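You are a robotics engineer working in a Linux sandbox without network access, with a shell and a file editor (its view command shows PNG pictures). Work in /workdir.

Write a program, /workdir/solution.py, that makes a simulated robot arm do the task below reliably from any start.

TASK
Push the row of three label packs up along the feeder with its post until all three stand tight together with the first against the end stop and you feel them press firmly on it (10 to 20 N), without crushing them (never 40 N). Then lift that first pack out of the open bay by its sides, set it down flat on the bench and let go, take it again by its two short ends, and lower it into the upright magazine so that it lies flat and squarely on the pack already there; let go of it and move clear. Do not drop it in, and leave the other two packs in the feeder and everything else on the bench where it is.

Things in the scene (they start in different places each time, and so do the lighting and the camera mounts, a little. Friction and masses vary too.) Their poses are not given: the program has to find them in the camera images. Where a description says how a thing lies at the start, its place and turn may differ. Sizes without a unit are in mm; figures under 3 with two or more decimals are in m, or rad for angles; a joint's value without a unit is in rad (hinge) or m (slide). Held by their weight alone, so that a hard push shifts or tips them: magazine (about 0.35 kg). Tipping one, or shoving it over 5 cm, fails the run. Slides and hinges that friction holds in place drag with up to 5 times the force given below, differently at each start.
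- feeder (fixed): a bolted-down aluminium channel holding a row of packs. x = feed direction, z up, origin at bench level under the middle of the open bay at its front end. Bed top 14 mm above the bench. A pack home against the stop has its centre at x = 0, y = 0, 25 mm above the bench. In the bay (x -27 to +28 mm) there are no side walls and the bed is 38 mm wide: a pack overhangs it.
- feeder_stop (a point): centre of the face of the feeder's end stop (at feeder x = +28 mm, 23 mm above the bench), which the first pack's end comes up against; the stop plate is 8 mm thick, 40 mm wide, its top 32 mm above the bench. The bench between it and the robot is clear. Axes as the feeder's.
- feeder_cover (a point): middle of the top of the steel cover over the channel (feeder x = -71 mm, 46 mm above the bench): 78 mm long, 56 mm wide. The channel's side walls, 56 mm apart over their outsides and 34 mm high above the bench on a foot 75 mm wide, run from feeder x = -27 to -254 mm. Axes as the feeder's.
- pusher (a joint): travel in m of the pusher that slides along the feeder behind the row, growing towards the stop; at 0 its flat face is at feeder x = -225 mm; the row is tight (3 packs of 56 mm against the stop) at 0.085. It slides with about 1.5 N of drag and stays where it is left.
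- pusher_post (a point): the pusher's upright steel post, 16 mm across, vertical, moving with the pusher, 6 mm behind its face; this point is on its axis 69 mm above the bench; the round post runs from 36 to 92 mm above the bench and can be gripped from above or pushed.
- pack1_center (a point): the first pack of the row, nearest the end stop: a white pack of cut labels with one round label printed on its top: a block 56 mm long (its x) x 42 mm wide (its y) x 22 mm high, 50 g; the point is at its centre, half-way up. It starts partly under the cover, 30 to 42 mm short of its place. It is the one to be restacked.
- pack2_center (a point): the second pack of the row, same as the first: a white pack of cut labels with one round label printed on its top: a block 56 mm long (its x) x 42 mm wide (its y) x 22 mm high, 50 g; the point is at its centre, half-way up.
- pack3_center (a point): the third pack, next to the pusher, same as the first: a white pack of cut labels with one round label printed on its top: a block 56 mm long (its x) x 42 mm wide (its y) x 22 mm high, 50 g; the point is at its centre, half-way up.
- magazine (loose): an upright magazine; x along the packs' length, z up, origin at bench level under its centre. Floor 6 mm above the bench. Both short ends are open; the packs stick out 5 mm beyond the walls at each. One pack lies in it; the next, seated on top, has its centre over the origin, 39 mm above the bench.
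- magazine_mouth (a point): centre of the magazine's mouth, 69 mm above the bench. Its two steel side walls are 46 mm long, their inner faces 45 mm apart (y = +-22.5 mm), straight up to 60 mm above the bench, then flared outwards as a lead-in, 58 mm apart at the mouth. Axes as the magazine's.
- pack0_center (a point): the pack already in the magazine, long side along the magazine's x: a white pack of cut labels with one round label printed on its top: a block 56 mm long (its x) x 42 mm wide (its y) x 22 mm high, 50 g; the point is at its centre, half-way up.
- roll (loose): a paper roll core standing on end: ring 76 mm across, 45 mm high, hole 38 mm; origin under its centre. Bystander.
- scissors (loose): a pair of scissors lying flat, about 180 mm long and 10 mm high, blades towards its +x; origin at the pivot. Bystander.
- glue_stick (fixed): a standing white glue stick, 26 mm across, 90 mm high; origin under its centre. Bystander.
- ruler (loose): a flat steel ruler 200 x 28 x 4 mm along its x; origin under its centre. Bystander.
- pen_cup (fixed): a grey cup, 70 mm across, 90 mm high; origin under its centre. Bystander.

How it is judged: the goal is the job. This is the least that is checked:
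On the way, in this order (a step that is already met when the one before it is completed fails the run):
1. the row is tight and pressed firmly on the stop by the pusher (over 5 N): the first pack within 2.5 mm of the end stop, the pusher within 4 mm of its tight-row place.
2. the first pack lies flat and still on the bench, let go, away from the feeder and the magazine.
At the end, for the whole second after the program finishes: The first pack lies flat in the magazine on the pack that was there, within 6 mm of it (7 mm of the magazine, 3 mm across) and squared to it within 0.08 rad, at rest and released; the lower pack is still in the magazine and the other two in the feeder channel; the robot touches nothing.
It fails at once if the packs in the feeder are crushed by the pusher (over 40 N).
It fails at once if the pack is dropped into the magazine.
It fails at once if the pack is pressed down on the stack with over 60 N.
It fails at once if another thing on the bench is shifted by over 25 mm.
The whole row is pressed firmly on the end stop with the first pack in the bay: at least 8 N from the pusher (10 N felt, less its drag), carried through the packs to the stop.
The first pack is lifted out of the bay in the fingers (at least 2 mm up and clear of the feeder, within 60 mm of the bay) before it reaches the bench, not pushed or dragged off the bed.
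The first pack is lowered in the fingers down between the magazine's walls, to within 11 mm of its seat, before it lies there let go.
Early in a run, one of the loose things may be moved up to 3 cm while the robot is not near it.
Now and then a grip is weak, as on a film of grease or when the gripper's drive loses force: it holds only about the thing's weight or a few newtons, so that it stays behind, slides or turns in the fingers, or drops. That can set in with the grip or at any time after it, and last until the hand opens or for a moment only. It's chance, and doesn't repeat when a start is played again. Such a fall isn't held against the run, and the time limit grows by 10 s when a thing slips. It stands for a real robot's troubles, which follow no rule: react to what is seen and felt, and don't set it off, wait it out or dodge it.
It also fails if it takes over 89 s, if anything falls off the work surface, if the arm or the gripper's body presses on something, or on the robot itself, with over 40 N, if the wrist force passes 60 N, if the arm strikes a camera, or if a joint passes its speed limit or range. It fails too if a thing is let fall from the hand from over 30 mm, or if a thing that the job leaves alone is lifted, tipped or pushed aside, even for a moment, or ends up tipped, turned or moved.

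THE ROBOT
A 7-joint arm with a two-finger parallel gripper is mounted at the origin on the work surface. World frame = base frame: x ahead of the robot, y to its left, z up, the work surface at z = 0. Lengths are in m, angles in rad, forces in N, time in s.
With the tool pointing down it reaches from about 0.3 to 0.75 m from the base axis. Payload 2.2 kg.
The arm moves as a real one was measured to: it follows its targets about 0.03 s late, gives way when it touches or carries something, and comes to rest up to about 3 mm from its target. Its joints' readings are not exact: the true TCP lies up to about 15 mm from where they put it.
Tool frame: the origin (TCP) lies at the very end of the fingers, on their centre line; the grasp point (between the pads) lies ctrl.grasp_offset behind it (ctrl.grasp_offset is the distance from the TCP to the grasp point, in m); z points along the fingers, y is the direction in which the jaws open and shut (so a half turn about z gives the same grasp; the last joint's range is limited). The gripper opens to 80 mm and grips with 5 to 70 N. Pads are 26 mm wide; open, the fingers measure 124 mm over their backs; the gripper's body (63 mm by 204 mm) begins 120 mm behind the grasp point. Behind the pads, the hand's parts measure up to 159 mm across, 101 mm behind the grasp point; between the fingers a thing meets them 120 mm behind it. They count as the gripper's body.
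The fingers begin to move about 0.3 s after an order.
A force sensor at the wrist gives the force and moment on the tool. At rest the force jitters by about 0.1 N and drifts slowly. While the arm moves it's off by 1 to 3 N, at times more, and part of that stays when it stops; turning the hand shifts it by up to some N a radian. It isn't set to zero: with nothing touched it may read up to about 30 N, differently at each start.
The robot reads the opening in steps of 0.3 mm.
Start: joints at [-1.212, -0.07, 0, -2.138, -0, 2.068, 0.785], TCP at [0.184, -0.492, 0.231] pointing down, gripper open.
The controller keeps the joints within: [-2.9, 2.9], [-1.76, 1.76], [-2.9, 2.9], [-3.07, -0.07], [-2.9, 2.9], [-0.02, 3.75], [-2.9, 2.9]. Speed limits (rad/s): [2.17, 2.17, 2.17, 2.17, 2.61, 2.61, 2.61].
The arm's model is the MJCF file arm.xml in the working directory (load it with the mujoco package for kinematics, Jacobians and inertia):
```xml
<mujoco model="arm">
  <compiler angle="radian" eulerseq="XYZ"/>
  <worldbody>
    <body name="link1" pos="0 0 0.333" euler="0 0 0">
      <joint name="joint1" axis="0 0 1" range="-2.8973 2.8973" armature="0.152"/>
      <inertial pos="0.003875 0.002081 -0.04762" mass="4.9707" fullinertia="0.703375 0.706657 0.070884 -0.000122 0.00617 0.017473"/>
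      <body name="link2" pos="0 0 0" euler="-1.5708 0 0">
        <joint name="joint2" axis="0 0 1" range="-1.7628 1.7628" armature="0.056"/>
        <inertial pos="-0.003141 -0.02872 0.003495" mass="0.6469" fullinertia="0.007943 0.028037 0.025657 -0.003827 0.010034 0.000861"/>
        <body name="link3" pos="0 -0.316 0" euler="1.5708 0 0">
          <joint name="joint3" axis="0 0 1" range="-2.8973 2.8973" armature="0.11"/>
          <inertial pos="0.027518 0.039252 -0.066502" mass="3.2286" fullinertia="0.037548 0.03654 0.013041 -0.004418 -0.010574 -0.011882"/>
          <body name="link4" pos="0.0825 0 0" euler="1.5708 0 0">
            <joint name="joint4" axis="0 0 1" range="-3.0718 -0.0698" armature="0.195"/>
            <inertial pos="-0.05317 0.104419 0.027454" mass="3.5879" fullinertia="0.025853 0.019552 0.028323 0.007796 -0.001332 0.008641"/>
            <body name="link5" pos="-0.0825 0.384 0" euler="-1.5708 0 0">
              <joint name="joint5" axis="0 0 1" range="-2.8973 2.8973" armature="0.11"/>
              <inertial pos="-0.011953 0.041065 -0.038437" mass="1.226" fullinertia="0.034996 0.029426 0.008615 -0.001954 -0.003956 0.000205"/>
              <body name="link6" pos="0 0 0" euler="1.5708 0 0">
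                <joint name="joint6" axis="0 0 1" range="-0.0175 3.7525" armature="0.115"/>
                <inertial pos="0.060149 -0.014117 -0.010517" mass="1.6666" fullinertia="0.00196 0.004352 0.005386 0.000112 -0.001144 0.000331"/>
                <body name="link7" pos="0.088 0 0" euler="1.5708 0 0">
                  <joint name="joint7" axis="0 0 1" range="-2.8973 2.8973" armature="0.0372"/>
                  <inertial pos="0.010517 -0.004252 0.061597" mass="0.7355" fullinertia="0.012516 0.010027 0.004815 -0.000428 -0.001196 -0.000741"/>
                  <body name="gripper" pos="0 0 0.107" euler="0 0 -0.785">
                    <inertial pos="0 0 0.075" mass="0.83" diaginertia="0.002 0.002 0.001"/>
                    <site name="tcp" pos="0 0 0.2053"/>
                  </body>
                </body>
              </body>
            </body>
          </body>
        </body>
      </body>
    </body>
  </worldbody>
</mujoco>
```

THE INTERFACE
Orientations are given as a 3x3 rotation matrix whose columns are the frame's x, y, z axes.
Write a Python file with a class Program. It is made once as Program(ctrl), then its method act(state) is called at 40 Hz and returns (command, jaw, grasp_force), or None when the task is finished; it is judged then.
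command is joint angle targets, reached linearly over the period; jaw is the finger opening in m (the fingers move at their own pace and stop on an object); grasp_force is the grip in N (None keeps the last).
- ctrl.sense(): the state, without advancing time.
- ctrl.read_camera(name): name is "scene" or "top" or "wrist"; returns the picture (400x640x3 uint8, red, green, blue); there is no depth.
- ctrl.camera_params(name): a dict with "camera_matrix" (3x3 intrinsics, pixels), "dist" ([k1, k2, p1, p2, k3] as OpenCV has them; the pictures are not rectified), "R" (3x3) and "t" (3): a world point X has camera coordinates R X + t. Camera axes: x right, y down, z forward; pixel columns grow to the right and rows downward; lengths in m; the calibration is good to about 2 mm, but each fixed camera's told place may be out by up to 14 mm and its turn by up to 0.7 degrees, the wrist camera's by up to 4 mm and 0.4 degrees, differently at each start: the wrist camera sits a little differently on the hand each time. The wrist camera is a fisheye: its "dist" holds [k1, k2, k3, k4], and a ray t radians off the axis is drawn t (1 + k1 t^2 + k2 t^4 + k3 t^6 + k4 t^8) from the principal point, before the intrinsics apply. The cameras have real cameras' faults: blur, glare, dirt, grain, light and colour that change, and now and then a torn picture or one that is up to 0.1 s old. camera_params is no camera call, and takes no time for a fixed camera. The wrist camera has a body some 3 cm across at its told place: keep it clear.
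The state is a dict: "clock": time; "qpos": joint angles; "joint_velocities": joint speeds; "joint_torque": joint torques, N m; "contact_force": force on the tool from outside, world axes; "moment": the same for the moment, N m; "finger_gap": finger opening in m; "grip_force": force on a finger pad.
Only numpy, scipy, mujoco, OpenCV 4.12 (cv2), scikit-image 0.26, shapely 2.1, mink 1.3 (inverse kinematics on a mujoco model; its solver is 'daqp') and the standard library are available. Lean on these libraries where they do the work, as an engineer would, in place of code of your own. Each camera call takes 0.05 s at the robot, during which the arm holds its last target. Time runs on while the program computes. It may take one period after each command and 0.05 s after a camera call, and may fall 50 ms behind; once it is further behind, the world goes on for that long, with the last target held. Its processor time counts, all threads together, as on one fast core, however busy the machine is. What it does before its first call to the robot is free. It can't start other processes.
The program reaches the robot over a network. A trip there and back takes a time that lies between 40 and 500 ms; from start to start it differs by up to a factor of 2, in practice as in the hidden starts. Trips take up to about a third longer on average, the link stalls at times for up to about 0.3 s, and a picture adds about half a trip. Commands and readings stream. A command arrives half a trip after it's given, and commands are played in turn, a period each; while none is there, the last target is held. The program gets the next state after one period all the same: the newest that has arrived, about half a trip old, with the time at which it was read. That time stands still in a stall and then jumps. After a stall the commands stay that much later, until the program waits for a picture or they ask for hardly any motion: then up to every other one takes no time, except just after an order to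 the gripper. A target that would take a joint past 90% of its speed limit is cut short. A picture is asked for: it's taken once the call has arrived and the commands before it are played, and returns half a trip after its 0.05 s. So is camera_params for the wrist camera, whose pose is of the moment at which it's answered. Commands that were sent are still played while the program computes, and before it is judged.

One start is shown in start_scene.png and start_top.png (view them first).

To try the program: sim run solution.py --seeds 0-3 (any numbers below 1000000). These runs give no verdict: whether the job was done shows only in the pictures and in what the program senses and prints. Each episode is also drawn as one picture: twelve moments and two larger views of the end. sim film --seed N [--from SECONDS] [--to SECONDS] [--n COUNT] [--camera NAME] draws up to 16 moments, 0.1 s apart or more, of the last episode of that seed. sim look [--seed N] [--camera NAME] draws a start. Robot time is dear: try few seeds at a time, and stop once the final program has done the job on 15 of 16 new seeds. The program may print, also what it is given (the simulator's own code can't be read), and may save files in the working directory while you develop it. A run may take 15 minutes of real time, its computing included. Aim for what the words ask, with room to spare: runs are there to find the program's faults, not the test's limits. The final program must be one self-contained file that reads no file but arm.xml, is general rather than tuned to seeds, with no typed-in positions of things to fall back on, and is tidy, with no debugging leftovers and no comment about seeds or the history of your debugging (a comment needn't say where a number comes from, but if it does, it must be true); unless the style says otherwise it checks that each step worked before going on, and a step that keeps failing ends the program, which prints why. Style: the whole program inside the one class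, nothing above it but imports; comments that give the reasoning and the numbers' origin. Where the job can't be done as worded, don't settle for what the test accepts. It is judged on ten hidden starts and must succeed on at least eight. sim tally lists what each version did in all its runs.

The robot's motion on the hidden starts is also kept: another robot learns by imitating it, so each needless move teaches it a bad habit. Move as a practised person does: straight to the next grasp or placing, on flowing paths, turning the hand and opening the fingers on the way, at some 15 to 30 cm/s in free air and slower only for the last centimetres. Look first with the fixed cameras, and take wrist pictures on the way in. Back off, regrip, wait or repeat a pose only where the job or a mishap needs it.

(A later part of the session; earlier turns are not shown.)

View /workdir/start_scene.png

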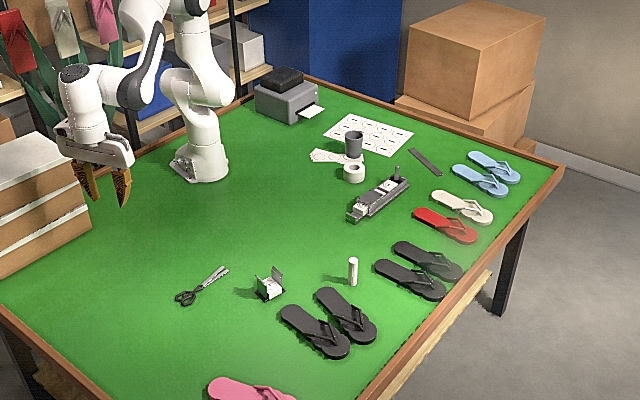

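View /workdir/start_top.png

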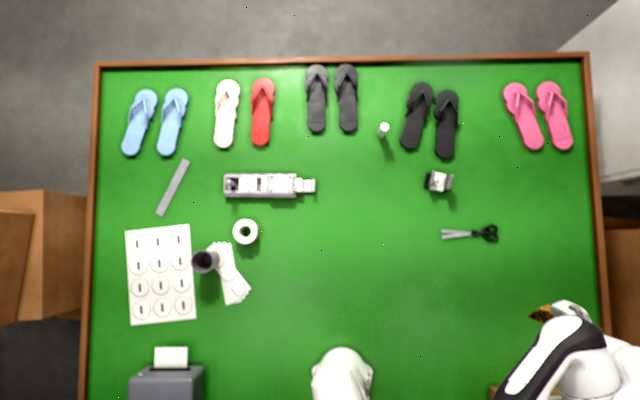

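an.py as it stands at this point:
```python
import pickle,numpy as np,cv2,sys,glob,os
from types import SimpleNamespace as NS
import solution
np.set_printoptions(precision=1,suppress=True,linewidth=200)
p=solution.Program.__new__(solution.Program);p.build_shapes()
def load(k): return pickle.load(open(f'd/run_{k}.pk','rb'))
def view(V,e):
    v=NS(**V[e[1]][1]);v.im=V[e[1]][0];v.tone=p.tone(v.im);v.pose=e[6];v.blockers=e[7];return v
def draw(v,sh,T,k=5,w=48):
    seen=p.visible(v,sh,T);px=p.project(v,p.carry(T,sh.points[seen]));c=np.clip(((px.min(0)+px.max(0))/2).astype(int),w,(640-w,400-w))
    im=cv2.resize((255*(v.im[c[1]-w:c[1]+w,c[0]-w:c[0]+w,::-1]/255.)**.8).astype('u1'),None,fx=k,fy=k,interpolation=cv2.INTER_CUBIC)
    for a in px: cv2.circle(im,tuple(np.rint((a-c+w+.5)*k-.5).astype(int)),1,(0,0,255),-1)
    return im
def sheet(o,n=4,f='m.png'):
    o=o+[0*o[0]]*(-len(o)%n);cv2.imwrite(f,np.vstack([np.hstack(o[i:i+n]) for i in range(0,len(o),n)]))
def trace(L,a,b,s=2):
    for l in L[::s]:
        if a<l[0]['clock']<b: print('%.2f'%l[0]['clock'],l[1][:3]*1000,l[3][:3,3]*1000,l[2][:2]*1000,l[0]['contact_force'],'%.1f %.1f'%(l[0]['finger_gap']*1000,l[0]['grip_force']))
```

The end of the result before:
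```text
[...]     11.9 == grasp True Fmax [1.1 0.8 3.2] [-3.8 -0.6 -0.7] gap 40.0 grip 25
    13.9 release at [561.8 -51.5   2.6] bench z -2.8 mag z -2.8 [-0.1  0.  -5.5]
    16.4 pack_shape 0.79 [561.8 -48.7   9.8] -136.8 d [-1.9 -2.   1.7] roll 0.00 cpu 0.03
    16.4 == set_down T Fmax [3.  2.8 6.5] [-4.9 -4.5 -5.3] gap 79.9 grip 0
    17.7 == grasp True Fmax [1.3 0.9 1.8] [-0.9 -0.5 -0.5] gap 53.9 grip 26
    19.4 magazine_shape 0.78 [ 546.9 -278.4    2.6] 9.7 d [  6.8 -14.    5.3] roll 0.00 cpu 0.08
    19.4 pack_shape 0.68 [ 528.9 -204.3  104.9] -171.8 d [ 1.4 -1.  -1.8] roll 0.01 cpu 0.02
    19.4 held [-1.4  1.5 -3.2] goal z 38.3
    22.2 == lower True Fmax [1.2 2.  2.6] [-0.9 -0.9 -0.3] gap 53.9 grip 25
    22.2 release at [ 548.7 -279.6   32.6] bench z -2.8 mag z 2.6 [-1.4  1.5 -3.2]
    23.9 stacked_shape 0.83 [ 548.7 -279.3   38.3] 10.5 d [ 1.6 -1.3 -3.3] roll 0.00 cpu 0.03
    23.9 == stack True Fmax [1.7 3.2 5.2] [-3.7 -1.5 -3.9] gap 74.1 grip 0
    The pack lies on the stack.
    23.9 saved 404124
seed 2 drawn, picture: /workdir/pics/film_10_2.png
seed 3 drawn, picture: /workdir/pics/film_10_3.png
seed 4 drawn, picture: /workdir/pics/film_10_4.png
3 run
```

View /workdir/pics/film_10_4.png

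```bash
cd /workdir; sim film --seed 4 --from 11 --to 14 --n 12 --camera wrist; python - <<'E'
from an import *
L,V,E=load(418215);trace(L,20.6,22.2,2);print();trace(L,4.3,8.2,4)
o=[]
for k in(418215,431365,404124):
    L,V,E=load(k)
    for e in [e for e in E[1:] if e[0]!='feeder_shape'][1:]:
        o.append(draw(view(V,e),getattr(p,e[0]),e[5]))
sheet(o)
E
```

View /workdir/m.png

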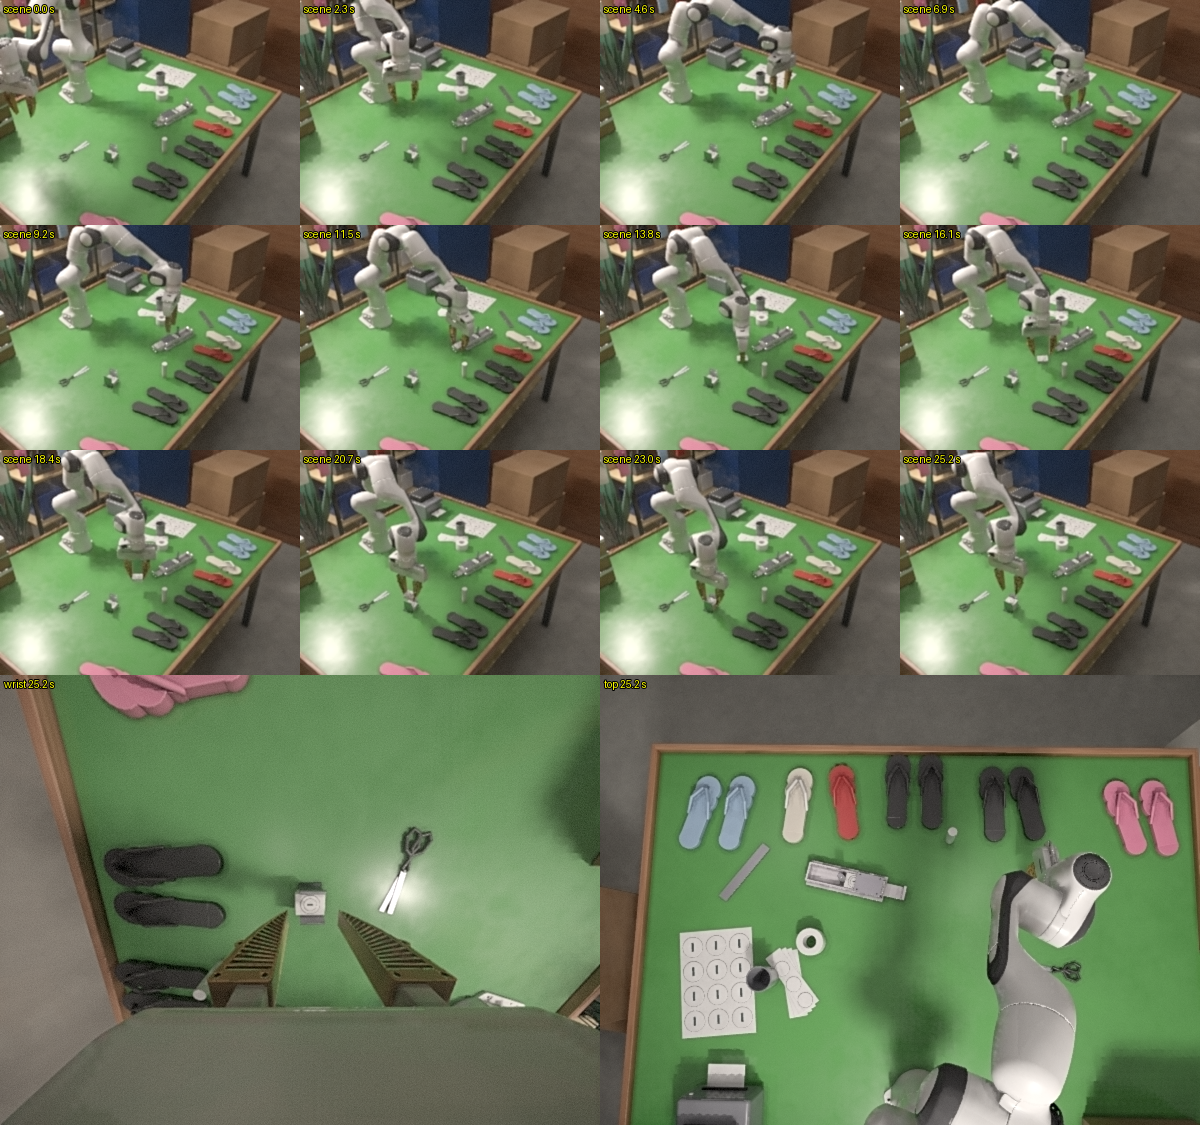

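```text
picture: /workdir/pics/part_0_4.png
20.62 [ 675.4 -205.    40.8] [ 675.5 -205.3   49.6] [ 0.4 -0.4] [ -1.2  -2.7 -10.8] 54.9 8.4
20.68 [ 675.4 -205.    39.9] [ 675.4 -205.3   47. ] [ 0.4 -0.3] [ -0.7  -2.6 -10.6] 54.9 8.4
20.73 [ 675.4 -205.    39. ] [ 675.4 -205.3   44.8] [ 0.4 -0.3] [ -0.5  -2.8 -10.8] 54.9 8.4
20.77 [ 675.4 -205.    38.1] [ 675.4 -205.3   43.1] [ 0.4 -0.2] [ -0.8  -2.8 -10.7] 54.9 8.4
20.82 [ 675.4 -205.    37.2] [ 675.4 -205.3   41.8] [ 0.4 -0.2] [ -1.3  -3.1 -10.3] 54.9 8.4
20.88 [ 675.4 -205.    36.3] [ 675.3 -205.3   40.8] [ 0.4 -0.1] [ -0.9  -3.4 -10.4] 54.9 8.4
20.93 [ 675.4 -205.    35.4] [ 675.3 -205.3   40. ] [ 0.4 -0.1] [ -0.9  -3.2 -10.2] 54.9 8.4
20.98 [ 675.4 -205.    34.5] [ 675.3 -205.2   39.2] [ 0.4 -0. ] [ -0.6  -3.3 -10.1] 54.9 8.4
21.02 [ 675.4 -205.    33.6] [ 675.3 -205.1   38.5] [ 0.5 -0. ] [-0.7 -2.6 -9.9] 54.9 8.4
21.07 [ 675.4 -205.    32.7] [ 675.3 -205.1   37.6] [0.5 0. ] [ -0.6  -2.8 -10.1] 54.9 8.4
21.12 [ 675.4 -205.    31.8] [ 675.3 -205.    36.6] [0.5 0. ] [ -0.9  -3.2 -10.2] 54.9 8.4
21.18 [ 675.4 -205.    30.9] [ 675.3 -205.    35.7] [0.5 0. ] [-1.5 -3.1 -9.1] 54.9 8.4
21.23 [ 675.4 -205.    30. ] [ 675.3 -205.    35. ] [0.6 0. ] [-1.9 -2.9 -8.7] 55.2 8.4
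21.27 [ 675.4 -205.    29.1] [ 675.3 -205.    34.6] [0.6 0. ] [-1.5 -2.7 -8.7] 55.2 8.4
21.32 [ 675.4 -205.    28.2] [ 675.3 -205.    34.1] [0.6 0. ] [-1.4 -2.9 -8.4] 55.2 8.4
21.38 [ 675.4 -205.    27.3] [ 675.3 -204.9   33.4] [0.6 0. ] [-1.4 -2.8 -8.6] 55.2 8.4
21.43 [ 675.4 -205.    26.4] [ 675.3 -204.9   32.4] [0.7 0. ] [-1.3 -3.1 -8.5] 55.2 8.4
21.48 [ 675.4 -205.    26.2] [ 675.3 -204.9   31.5] [0.7 0. ] [-4.2 -2.2 -0.2] 53.9 25.0
21.52 [ 675.4 -205.    27.8] [ 675.5 -205.    31.6] [0.7 0. ] [-2.2 -2.9 -4.8] 53.9 25.0
21.57 [ 675.4 -205.    30.1] [ 675.5 -205.    31.6] [0.7 0. ] [-2.6 -2.8 -4.3] 53.9 25.0
21.62 [ 675.4 -205.    31.4] [ 675.4 -204.9   31.5] [0.7 0. ] [-2.6 -2.7 -2.5] 53.9 25.0
21.68 [ 675.4 -205.    31.5] [ 675.4 -204.9   31.4] [0.7 0. ] [-2.8 -2.7 -0.9] 53.9 25.0
21.73 [ 675.4 -205.    31.5] [ 675.4 -204.9   31.4] [0.7 0. ] [-3.  -2.6  0.3] 53.9 25.0
21.77 [ 675.4 -205.    31.5] [ 675.4 -204.9   31.4] [0.7 0. ] [-3.4 -2.5  0.1] 53.9 25.0
21.82 [ 675.4 -205.    31.5] [ 675.5 -205.    31.5] [0.7 0. ] [-3.5 -2.6 -2.7] 53.9 25.0
21.88 [ 675.4 -205.    31.5] [ 675.6 -205.    31.6] [0.7 0. ] [-2.4 -2.9 -5.7] 53.9 25.0
21.93 [ 675.4 -205.    31.5] [ 675.6 -205.    31.7] [0.7 0. ] [-2.1 -3.  -7. ] 53.9 25.0
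21.98 [ 675.4 -205.    31.5] [ 675.6 -205.    31.7] [0.7 0. ] [-2.  -3.  -6.8] 53.9 25.0
22.02 [ 675.4 -205.    31.5] [ 675.6 -205.    31.7] [0.7 0. ] [-2.  -3.1 -6.5] 53.9 20.6
22.07 [ 675.4 -205.    31.5] [ 675.6 -205.    31.7] [0.7 0. ] [-0.5 -3.4 -9.4] 56.9 0.0
22.12 [ 675.4 -205.    31.5] [ 675.6 -204.9   31.5] [0.7 0. ] [-0.9 -3.2 -9.6] 60.8 0.0
22.18 [ 675.4 -205.    31.8] [ 675.6 -204.9   31.3] [0.7 0. ] [-0.7 -3.2 -9.6] 65.7 0.0

4.37 [553.9 254.7 129. ] [553.5 254.6 129. ] [0. 0.] [-0.3 -1.1 -9.9] 79.9 0.0
4.47 [556.2 254.9 125.4] [553.5 254.6 129. ] [0. 0.] [-0.3 -0.9 -9.8] 79.9 0.0
4.57 [560.  255.4 117.9] [553.4 254.4 128. ] [0. 0.] [-0.4 -0.8 -9.1] 79.9 0.0
4.67 [564.  255.9 106.6] [555.4 254.6 123.1] [0. 0.] [-0.5 -0.9 -8.1] 79.9 0.0
4.77 [566.9 256.3  92.8] [560.1 255.2 112.7] [0. 0.] [ 0.3 -0.4 -8.8] 79.9 0.0
4.87 [567.9 256.1  78.9] [564.1 255.6  98.2] [0. 0.] [ 0.1 -0.8 -9.6] 79.9 0.0
4.97 [567.7 254.7  67.6] [566.4 255.8  83.2] [0. 0.] [ -1.2  -1.5 -10.3] 79.9 0.0
5.07 [567.1 251.4  60.5] [567.1 255.7  70.3] [0. 0.] [ -0.3  -0.7 -10.8] 79.9 0.0
5.17 [565.9 245.8  57.4] [566.6 253.7  61. ] [0. 0.] [ -0.7  -0.8 -10.9] 79.9 0.0
5.27 [564.4 238.1  56.8] [566.  249.2  56.3] [0. 0.] [ -0.2  -0.4 -10. ] 79.9 0.0
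5.37 [562.6 229.1  56.8] [565.8 242.3  54.7] [0. 0.] [ -0.3   0.1 -10.8] 79.9 0.0
5.47 [560.6 219.4  56.8] [564.3 233.5  55.4] [0. 0.] [  0.2   1.9 -12.2] 79.9 1.6
5.57 [558.7 209.6  56.8] [562.8 225.8  55.2] [0. 0.] [  0.6   3.4 -11.5] 79.9 2.0
5.67 [556.7 199.8  56.8] [561.1 216.6  55.2] [0. 0.] [  1.6   2.5 -12.6] 79.9 1.8
5.77 [554.7 190.   56.8] [559.1 205.9  55.2] [0. 0.] [  1.4   1.9 -11.1] 79.9 1.9
5.87 [552.9 180.7  56.8] [557.1 196.   55.2] [0. 0.] [  1.2   1.8 -12.3] 79.9 2.0
5.97 [551.3 172.7  56.8] [555.4 186.7  55.2] [0. 0.] [  0.9   3.1 -12.1] 79.9 1.9
6.07 [550.1 166.8  56.8] [553.6 177.7  55.2] [0. 0.] [  1.    2.5 -11.6] 79.9 1.9
6.17 [549.3 163.1  56.8] [552.2 170.3  55.2] [0. 0.] [  1.8   2.  -12. ] 79.9 1.8
6.27 [549.  161.3  56.8] [551.3 165.7  55.2] [0. 0.] [  2.2   1.1 -12.4] 79.9 1.7
6.37 [548.8 160.6  56.8] [550.9 163.5  55.2] [0. 0.] [  2.3   2.3 -12.4] 79.9 1.7
6.47 [548.8 160.4  56.8] [550.9 163.   55.1] [0. 0.] [  2.5   3.  -12.5] 79.9 2.1
6.57 [548.4 158.5  56.8] [550.8 163.   55.1] [0. 0.] [  2.5   2.9 -12.6] 79.9 2.1
6.67 [547.9 156.1  56.8] [550.8 162.8  55.1] [0. 0.] [  2.6   4.1 -13. ] 79.9 2.7
6.77 [547.5 153.8  56.8] [550.8 162.5  55.1] [0. 0.] [  4.    7.1 -14. ] 79.9 4.2
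6.87 [547.2 152.3  56.8] [550.8 162.2  54.9] [0. 0.] [  4.6   9.5 -14.3] 80.3 5.6
6.97 [547.  151.3  56.8] [550.8 162.1  54.8] [0. 0.] [  5.1  11.3 -15.1] 80.3 6.5
7.07 [546.8 150.6  56.8] [550.7 162.   54.8] [0. 0.] [  5.5  12.5 -15.4] 80.3 7.1
7.17 [546.7 150.2  56.8] [550.7 162.   54.7] [0. 0.] [  5.9  13.3 -15.7] 80.3 7.5
7.27 [546.7 150.   56.8] [550.7 161.9  54.7] [0. 0.] [  5.9  13.7 -15.7] 80.3 7.7
7.37 [546.7 150.1  56.8] [550.7 161.9  54.7] [0. 0.] [  5.9  14.  -15.8] 80.3 7.9
7.47 [547.2 151.7  56.7] [550.7 161.9  54.7] [0. 0.] [  6.   14.  -15.8] 80.3 7.9
7.57 [548.3 155.6  56.6] [550.7 162.   54.7] [0. 0.] [  6.2  12.9 -15.7] 80.3 7.3
7.67 [549.8 161.   58.7] [550.8 162.3  54.8] [0. 0.] [  5.3   9.2 -15.4] 80.3 5.4
7.77 [551.2 166.   65.5] [550.8 163.   55.1] [0. 0.] [  3.2   3.5 -15.3] 79.9 2.6
7.87 [552.  168.8  77.4] [550.5 164.5  58.2] [0. 0.] [ -1.6  -1.4 -11.3] 79.9 0.0
7.97 [552.  168.5  91.6] [552.8 168.4  68.4] [0. 0.] [ -0.3  -1.3 -10.6] 79.9 0.0
8.07 [551.2 165.2 102.7] [553.5 171.1  83.7] [0. 0.] [-0.8  0.4 -9.1] 79.9 0.0
8.17 [549.8 159.1 108.5] [552.3 168.9  99. ] [0. 0.] [-0.1 -1.4 -8.9] 79.9 0.0
```

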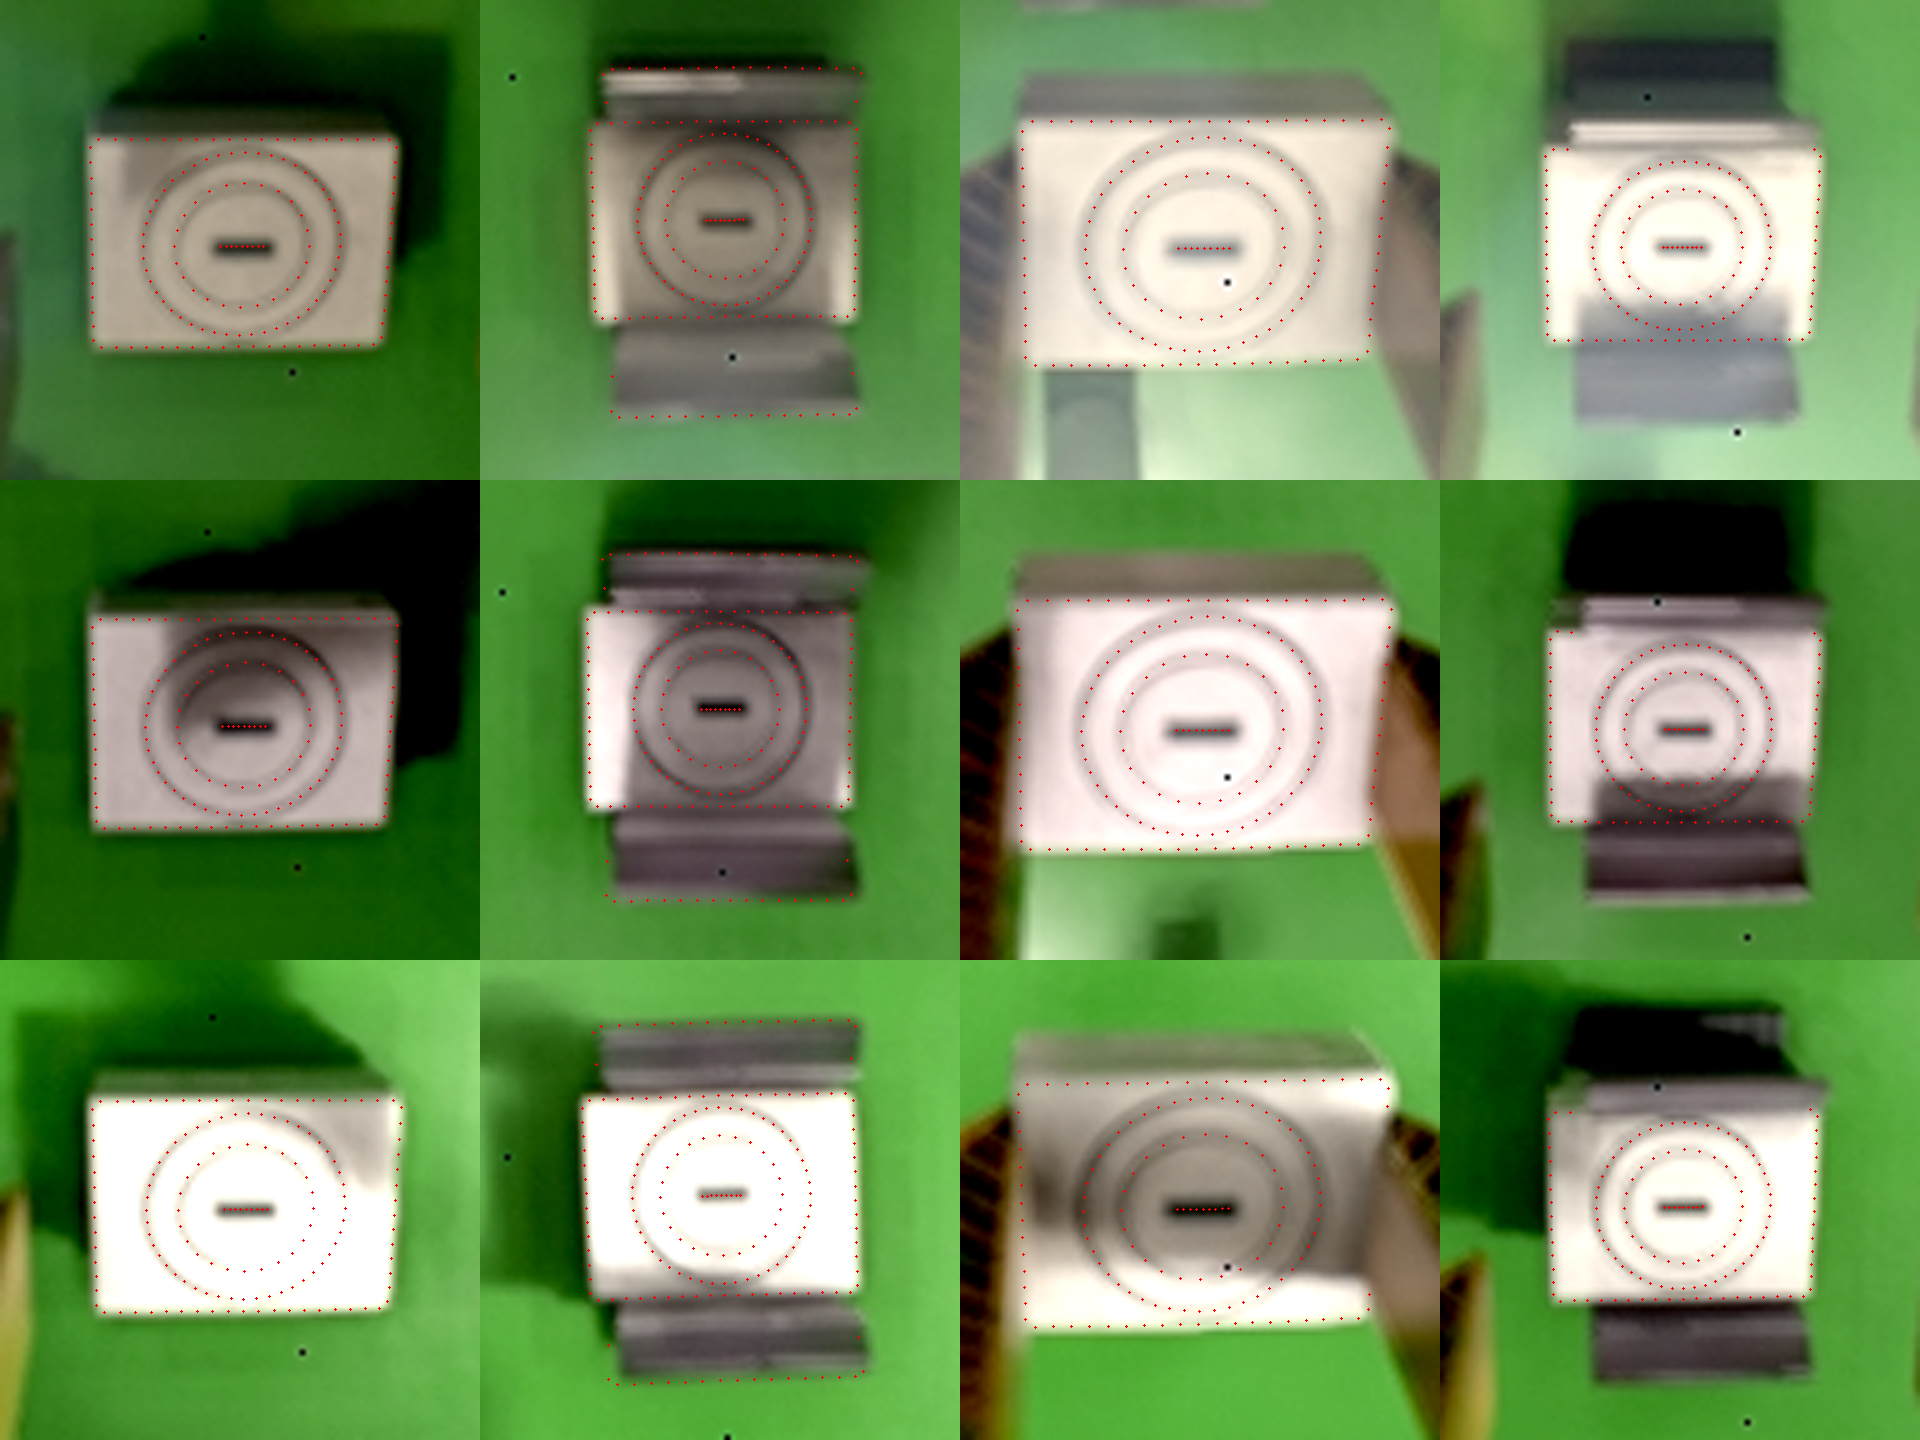

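View /workdir/pics/part_0_4.png

```bash
cd /workdir; sim run dev.py --seeds 5-10 | grep -v "== grasp True\|drawn\|printed"
```

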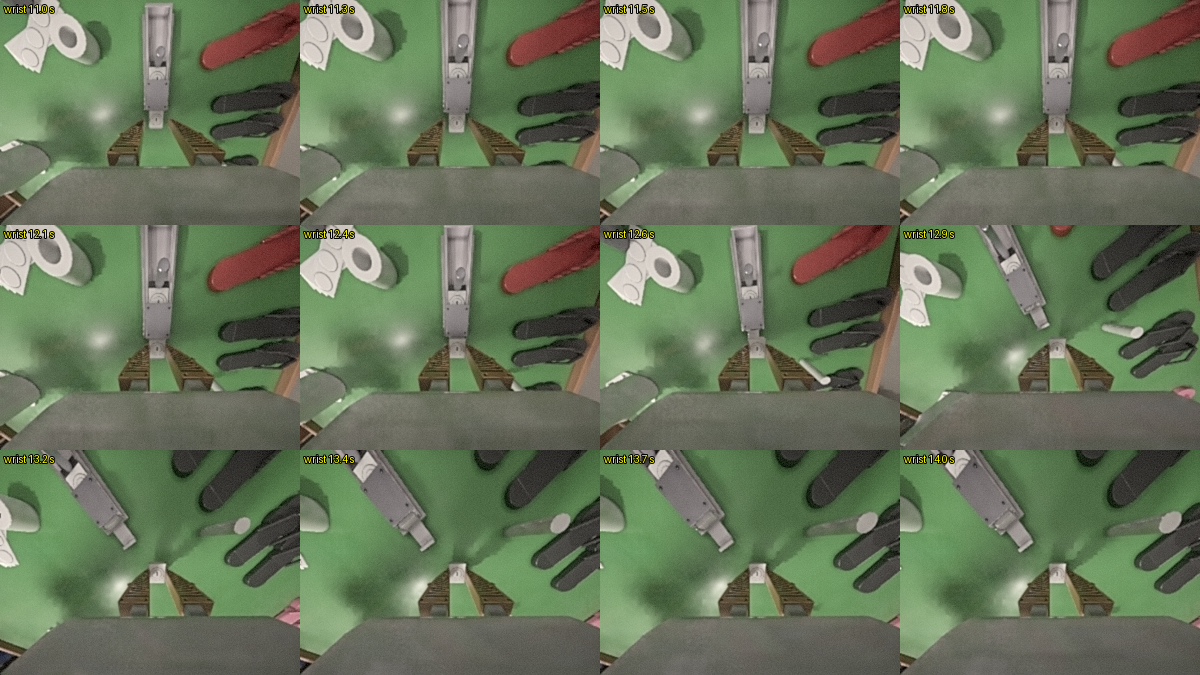

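```text
seed 5: ran (24.36 s, 0.43 s of it while the program computed)
  peaks (forces smoothed over 0.04 s; joint_speed as a share of its limit): {'wrist_N': 18.21, 'joint_speed': 0.65}
    4.4 mount True [-3.6 -1.1 -1.6]
    4.4 feeder_shape 0.71 [469.8 151.3  -5.3] -95.9 d [-8.5 -6.8 -5.3] roll 0.00 cpu 0.10
    7.6 == push True Fmax [ 2.7 13.6  2.2] [-4.4 -6.  -7.1] gap 80.3 grip 8
    9.9 pack_shape 0.86 [475.5 147.9  22.5] -96.0 d [2.8 6.1 2.8] roll 0.00 cpu 0.02
    9.9 feeder_shape 0.51 [476.1 148.3  -4.1] -95.8 d [-0.4  0.5 -1.7] roll 0.00 cpu 0.02
    13.3 release at [516.6  16.7   3.1] bench z -2.5 mag z -2.5 [ 0.1  0.  -5.3]
    15.8 pack_shape 0.92 [517.2  21.3   9. ] -137.6 d [-3.5 -3.   0.6] roll 0.00 cpu 0.03
    15.8 == set_down T Fmax [0.9 5.4 6.2] [-4.2 -1.8 -3.9] gap 79.9 grip 0
    18.9 magazine_shape 0.71 [ 630.1 -244.6   -1.2] 2.1 d [20.  -0.8  1.3] roll 0.00 cpu 0.12
    18.9 pack_shape 0.78 [ 610.6 -182.7  106.9] -179.9 d [ 0.1 -0.7  0.3] roll -0.05 cpu 0.03
    18.9 held [ 0.4  0.1 -7. ] goal z 30.8
    21.4 == lower True Fmax [0.6 1.9 3.5] [-0.8 -0.7 -0.9] gap 53.9 grip 24
    21.4 release at [ 630.2 -244.4   31.8] bench z -2.5 mag z -1.2 [ 0.4  0.1 -7. ]
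    23.0 stacked_shape 0.74 [ 631.5 -244.6   38.1] 1.9 d [1.3 0.  0.3] roll 0.00 cpu 0.03
    23.0 == stack True Fmax [3.8 2.7 3.1] [-1.2 -2.1 -3. ] gap 74.1 grip 0
    The pack lies on the stack.
    23.0 saved 415859
seed 6: ran (23.87 s, 0.47 s of it while the program computed)
  peaks (forces smoothed over 0.04 s; joint_speed as a share of its limit): {'wrist_N': 16.5, 'joint_speed': 0.65}
    3.8 mount True [-0.6 -1.2 -0.4]
    3.8 feeder_shape 0.82 [565.3 -96.6   3.6] -93.1 d [-17.2   7.5   3.6] roll 0.00 cpu 0.10
    7.3 == push True Fmax [ 1.8 15.4  2. ] [-5.7 -2.3 -2.3] gap 80.3 grip 8
    9.6 pack_shape 0.74 [ 567.3 -102.7   28.7] -93.0 d [5.9 2.4 0.1] roll 0.00 cpu 0.02
    9.6 feeder_shape 0.7 [ 567.4 -100.8    6.9] -93.1 d [-1.9 -0.   3.2] roll 0.00 cpu 0.02
    13.1 release at [ 575.8 -235.8    9.2] bench z 3.7 mag z 3.7 [ 0.2  0.  -5.6]
    15.5 pack_shape 0.82 [ 579.  -236.1   15. ] -132.4 d [-1.8  2.6  0.3] roll 0.00 cpu 0.03
    15.5 == set_down T Fmax [3.9 3.2 7.2] [-2.8 -1.8 -4.4] gap 79.9 grip 0
    18.5 magazine_shape 0.81 [ 450.9 -125.2    6.7] 6.4 d [ -1.3 -10.8   3. ] roll 0.00 cpu 0.12
    18.5 pack_shape 0.72 [ 457.4 -172.8  114.7] -172.0 d [ 0.7 -0.5  1.3] roll 0.02 cpu 0.03
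    18.5 held [ 1.5 -0.8 -7.2] goal z 38.5
    20.9 == lower True Fmax [1.3 1.2 6. ] [-0.8 -1.6 -0.7] gap 53.9 grip 25
    20.9 release at [ 452.  -126.7   37.2] bench z 3.7 mag z 6.7 [ 1.5 -0.8 -7.2]
    22.5 stacked_shape 0.88 [ 451.7 -124.7   46.1] 6.2 d [0.8 0.4 0.4] roll 0.00 cpu 0.05
    22.5 == stack True Fmax [2.5 2.8 5.9] [-5.9 -1.8 -4.1] gap 74.1 grip 0
    The pack lies on the stack.
    22.5 saved 439195
seed 7: ran (25.59 s, 0.45 s of it while the program computed)
  peaks (forces smoothed over 0.04 s; joint_speed as a share of its limit): {'wrist_N': 16.9, 'joint_speed': 0.64}
    4.7 mount True [ 1.9  0.9 -1.1]
    4.7 feeder_shape 0.81 [584.  142.2  -3. ] -97.5 d [-9.8 -0.2 -3. ] roll 0.00 cpu 0.13
    7.9 == push True Fmax [ 3.2 16.4  1.5] [-3.6 -3.  -4.9] gap 80.3 grip 8
    10.3 pack_shape 0.82 [585.5 141.9  24.8] -97.3 d [0.1 1.5 2.8] roll 0.00 cpu 0.02
    10.3 feeder_shape 0.78 [586.2 143.7   3.2] -97.2 d [-1.8  0.5  3.5] roll 0.00 cpu 0.02
    14.0 release at [588.9   2.4   5.3] bench z -0.2 mag z -0.2 [-0.1  0.  -5.3]
    16.7 pack_shape 0.89 [590.2   3.4  12.2] -145.6 d [-1.7 -0.1  1.6] roll 0.00 cpu 0.03
    16.7 == set_down T Fmax [4.6 3.9 8.6] [-2.9 -1.2 -3.4] gap 79.9 grip 0
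    20.1 magazine_shape 0.81 [ 608.  -324.9    2.6] -12.4 d [ 3.6 -2.3  2.8] roll 0.00 cpu 0.08
    20.1 pack_shape 0.66 [ 621.6 -263.4  110.4] 165.3 d [-0.6 -0.2  1.4] roll -0.05 cpu 0.02
    20.1 held [ 0.8 -0.6 -7.5] goal z 34.1
    22.4 == lower True Fmax [0.8 1.5 3.6] [-0.8 -0.4 -0.5] gap 53.9 grip 25
    22.4 release at [ 607.6 -324.2   35.2] bench z -0.2 mag z 2.6 [ 0.8 -0.6 -7.5]
    24.2 stacked_shape 0.68 [ 609.1 -324.    41.2] -12.9 d [ 0.9  1.2 -0.4] roll 0.00 cpu 0.04
    24.2 == stack True Fmax [3.9 1.7 4.9] [-1.6 -3.9 -2.5] gap 74.1 grip 0
    The pack lies on the stack.
    24.2 saved 397019
seed 8: ran (23.86 s, 0.27 s of it while the program computed)
  peaks (forces smoothed over 0.04 s; joint_speed as a share of its limit): {'wrist_N': 17.52, 'joint_speed': 0.66}
    4.0 mount True [ 1.7  1.  -1.8]
    4.0 feeder_shape 0.84 [514.   47.2   3. ] -81.5 d [-19.3   4.4   3. ] roll 0.00 cpu 0.10
    7.4 == push True Fmax [ 7.9 17.6  1.9] [-0.8 -7.3 -3.7] gap 80.3 grip 8
    9.8 pack_shape 0.83 [516.5  44.2  27.8] -81.6 d [ 3.3  2.1 -0.3] roll 0.00 cpu 0.02
    9.8 feeder_shape 0.81 [516.3  44.6   3.2] -81.8 d [-0.4 -0.1  0.5] roll 0.00 cpu 0.02
    13.1 release at [424.8 -63.1  13.1] bench z 2.8 mag z 2.8 [ 0.2  0.  -5.5]
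    15.6 pack_shape 0.86 [424.9 -60.6  11.1] -119.3 d [-2.  -1.1 -7.5] roll 0.00 cpu 0.03
    15.6 == set_down T Fmax [ 3.   2.4 10.4] [-3.6 -9.9 -5.4] gap 79.9 grip 0
    18.5 magazine_shape 0.8 [ 572.8 -171.2    2.9] 19.4 d [ 7.4 -2.9  0.1] roll 0.00 cpu 0.09
    18.5 pack_shape 0.7 [ 542.1 -114.8  114.1] -157.5 d [-0.2 -0.7  2.3] roll -0.07 cpu 0.02
    18.5 held [ 0.5 -0.4 -9.3] goal z 32.5
    20.8 == lower True Fmax [0.8 1.9 2.8] [-1.8 -0.6 -0.8] gap 53.6 grip 25
    20.8 release at [ 572.5 -171.    34.2] bench z 2.8 mag z 2.9 [ 0.5 -0.4 -9.3]
    22.5 stacked_shape 0.87 [ 573.9 -171.3   43.7] 19.1 d [ 1.  -0.5  1.8] roll 0.00 cpu 0.04
    22.5 == stack True Fmax [0.5 2.7 3.9] [-5.3 -1.6 -3. ] gap 74.1 grip 0
    The pack lies on the stack.
    22.5 saved 435228
seed 9: ran (24.52 s, 0.28 s of it while the program computed)
  peaks (forces smoothed over 0.04 s; joint_speed as a share of its limit): {'wrist_N': 18.46, 'joint_speed': 0.65}
    3.9 mount True [-0.3 -1.6 -0.7]
    3.9 feeder_shape 0.74 [619.9 -37.1   1.7] -81.6 d [-11.3  -5.8   1.7] roll 0.00 cpu 0.08
    7.4 == push True Fmax [ 1.6 21.2  3. ] [-3.7 -2.  -3.5] gap 80.3 grip 9
    9.8 pack_shape 0.8 [621.7 -40.6  26.6] -81.7 d [ 3.8  1.3 -0.1] roll 0.00 cpu 0.02
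    9.8 feeder_shape 0.74 [622.4 -40.2   2.4] -81.5 d [-0.3  0.8  0.8] roll 0.00 cpu 0.02
    13.5 release at [500.4 -82.1   6.6] bench z 1.6 mag z 1.6 [ 0.1  0.  -5.5]
    16.0 pack_shape 0.89 [500.6 -79.8  11.6] -134.6 d [-1.6 -1.4 -0.6] roll 0.00 cpu 0.03
    16.0 == set_down T Fmax [6.3 3.1 9. ] [-1.2 -0.9 -6.2] gap 79.9 grip 0
    19.0 magazine_shape 0.83 [ 637.4 -198.3    2.7] -9.9 d [ 6.1 -7.   1.1] roll 0.00 cpu 0.12
    19.0 pack_shape 0.59 [ 640.5 -131.3  114.1] 172.3 d [-0.1  0.9  3.1] roll -0.01 cpu 0.03
    19.0 held [ 0.7 -0.1 -8.5] goal z 33.2
    21.5 == lower True Fmax [0.  1.7 3.9] [-2.6 -0.8 -0.9] gap 53.9 grip 25
    21.5 release at [ 637.8 -197.8   34.8] bench z 1.6 mag z 2.7 [ 0.7 -0.1 -8.5]
    23.2 stacked_shape 0.73 [ 638.5 -197.8   41.1] -10.1 d [ 1.   0.7 -0.6] roll 0.00 cpu 0.05
    23.2 == stack True Fmax [1.1 0.7 6.5] [-2.9 -4.3 -3.3] gap 74.1 grip 0
    The pack lies on the stack.
    23.2 saved 420409
seed 10: ran (24.07 s, 0.38 s of it while the program computed)
  peaks (forces smoothed over 0.04 s; joint_speed as a share of its limit): {'wrist_N': 18.61, 'joint_speed': 0.66}
    3.8 mount True [ 1.5  2.7 -1.2]
    3.8 feeder_shape 0.82 [508.1 -50.9  -3.3] -99.6 d [-6.7  4.5 -3.3] roll 0.00 cpu 0.09
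    7.2 == push True Fmax [ 5.8 15.1  2.2] [-1.5 -3.6 -5.1] gap 80.3 grip 9
    9.6 pack_shape 0.76 [509.9 -56.9  24. ] -99.6 d [5.6 2.8 2.3] roll 0.00 cpu 0.02
    9.6 feeder_shape 0.78 [510.7 -55.    0.7] -99.5 d [-2.   0.4  1.7] roll 0.00 cpu 0.02
    13.1 release at [ 528.2 -186.7    4.5] bench z -1.0 mag z -1.0 [ 0.1  0.  -5.4]
    15.5 pack_shape 0.88 [ 531.7 -187.5    9.7] -143.9 d [-2.2  2.7 -0.2] roll 0.00 cpu 0.04
    15.5 == set_down T Fmax [1.7 2.6 7. ] [-3.5 -3.3 -5.6] gap 79.9 grip 0
    18.5 magazine_shape 0.77 [ 694.3 -178.2    3.5] -12.0 d [ 6.5 -2.1  4.6] roll 0.00 cpu 0.14
    18.5 pack_shape 0.6 [ 680.  -233.9  110.6] 171.8 d [ 1.1 -0.6  2.4] roll 0.02 cpu 0.03
    18.5 held [ 1.6 -1.1 -7.9] goal z 34.7
    21.0 == lower True Fmax [0.  1.7 4. ] [-2.4 -0.9 -1. ] gap 53.9 grip 25
    21.0 release at [ 695.1 -180.2   33. ] bench z -1.0 mag z 3.5 [ 1.6 -1.1 -7.9]
    22.7 stacked_shape 0.81 [ 695.4 -178.    40.2] -11.6 d [ 1.1  0.3 -2.3] roll 0.00 cpu 0.05
    22.7 == stack True Fmax [2.6 1.4 5.4] [-3.2 -3.  -2.6] gap 74.1 grip 0
    The pack lies on the stack.
    22.7 saved 442463
6 run
```

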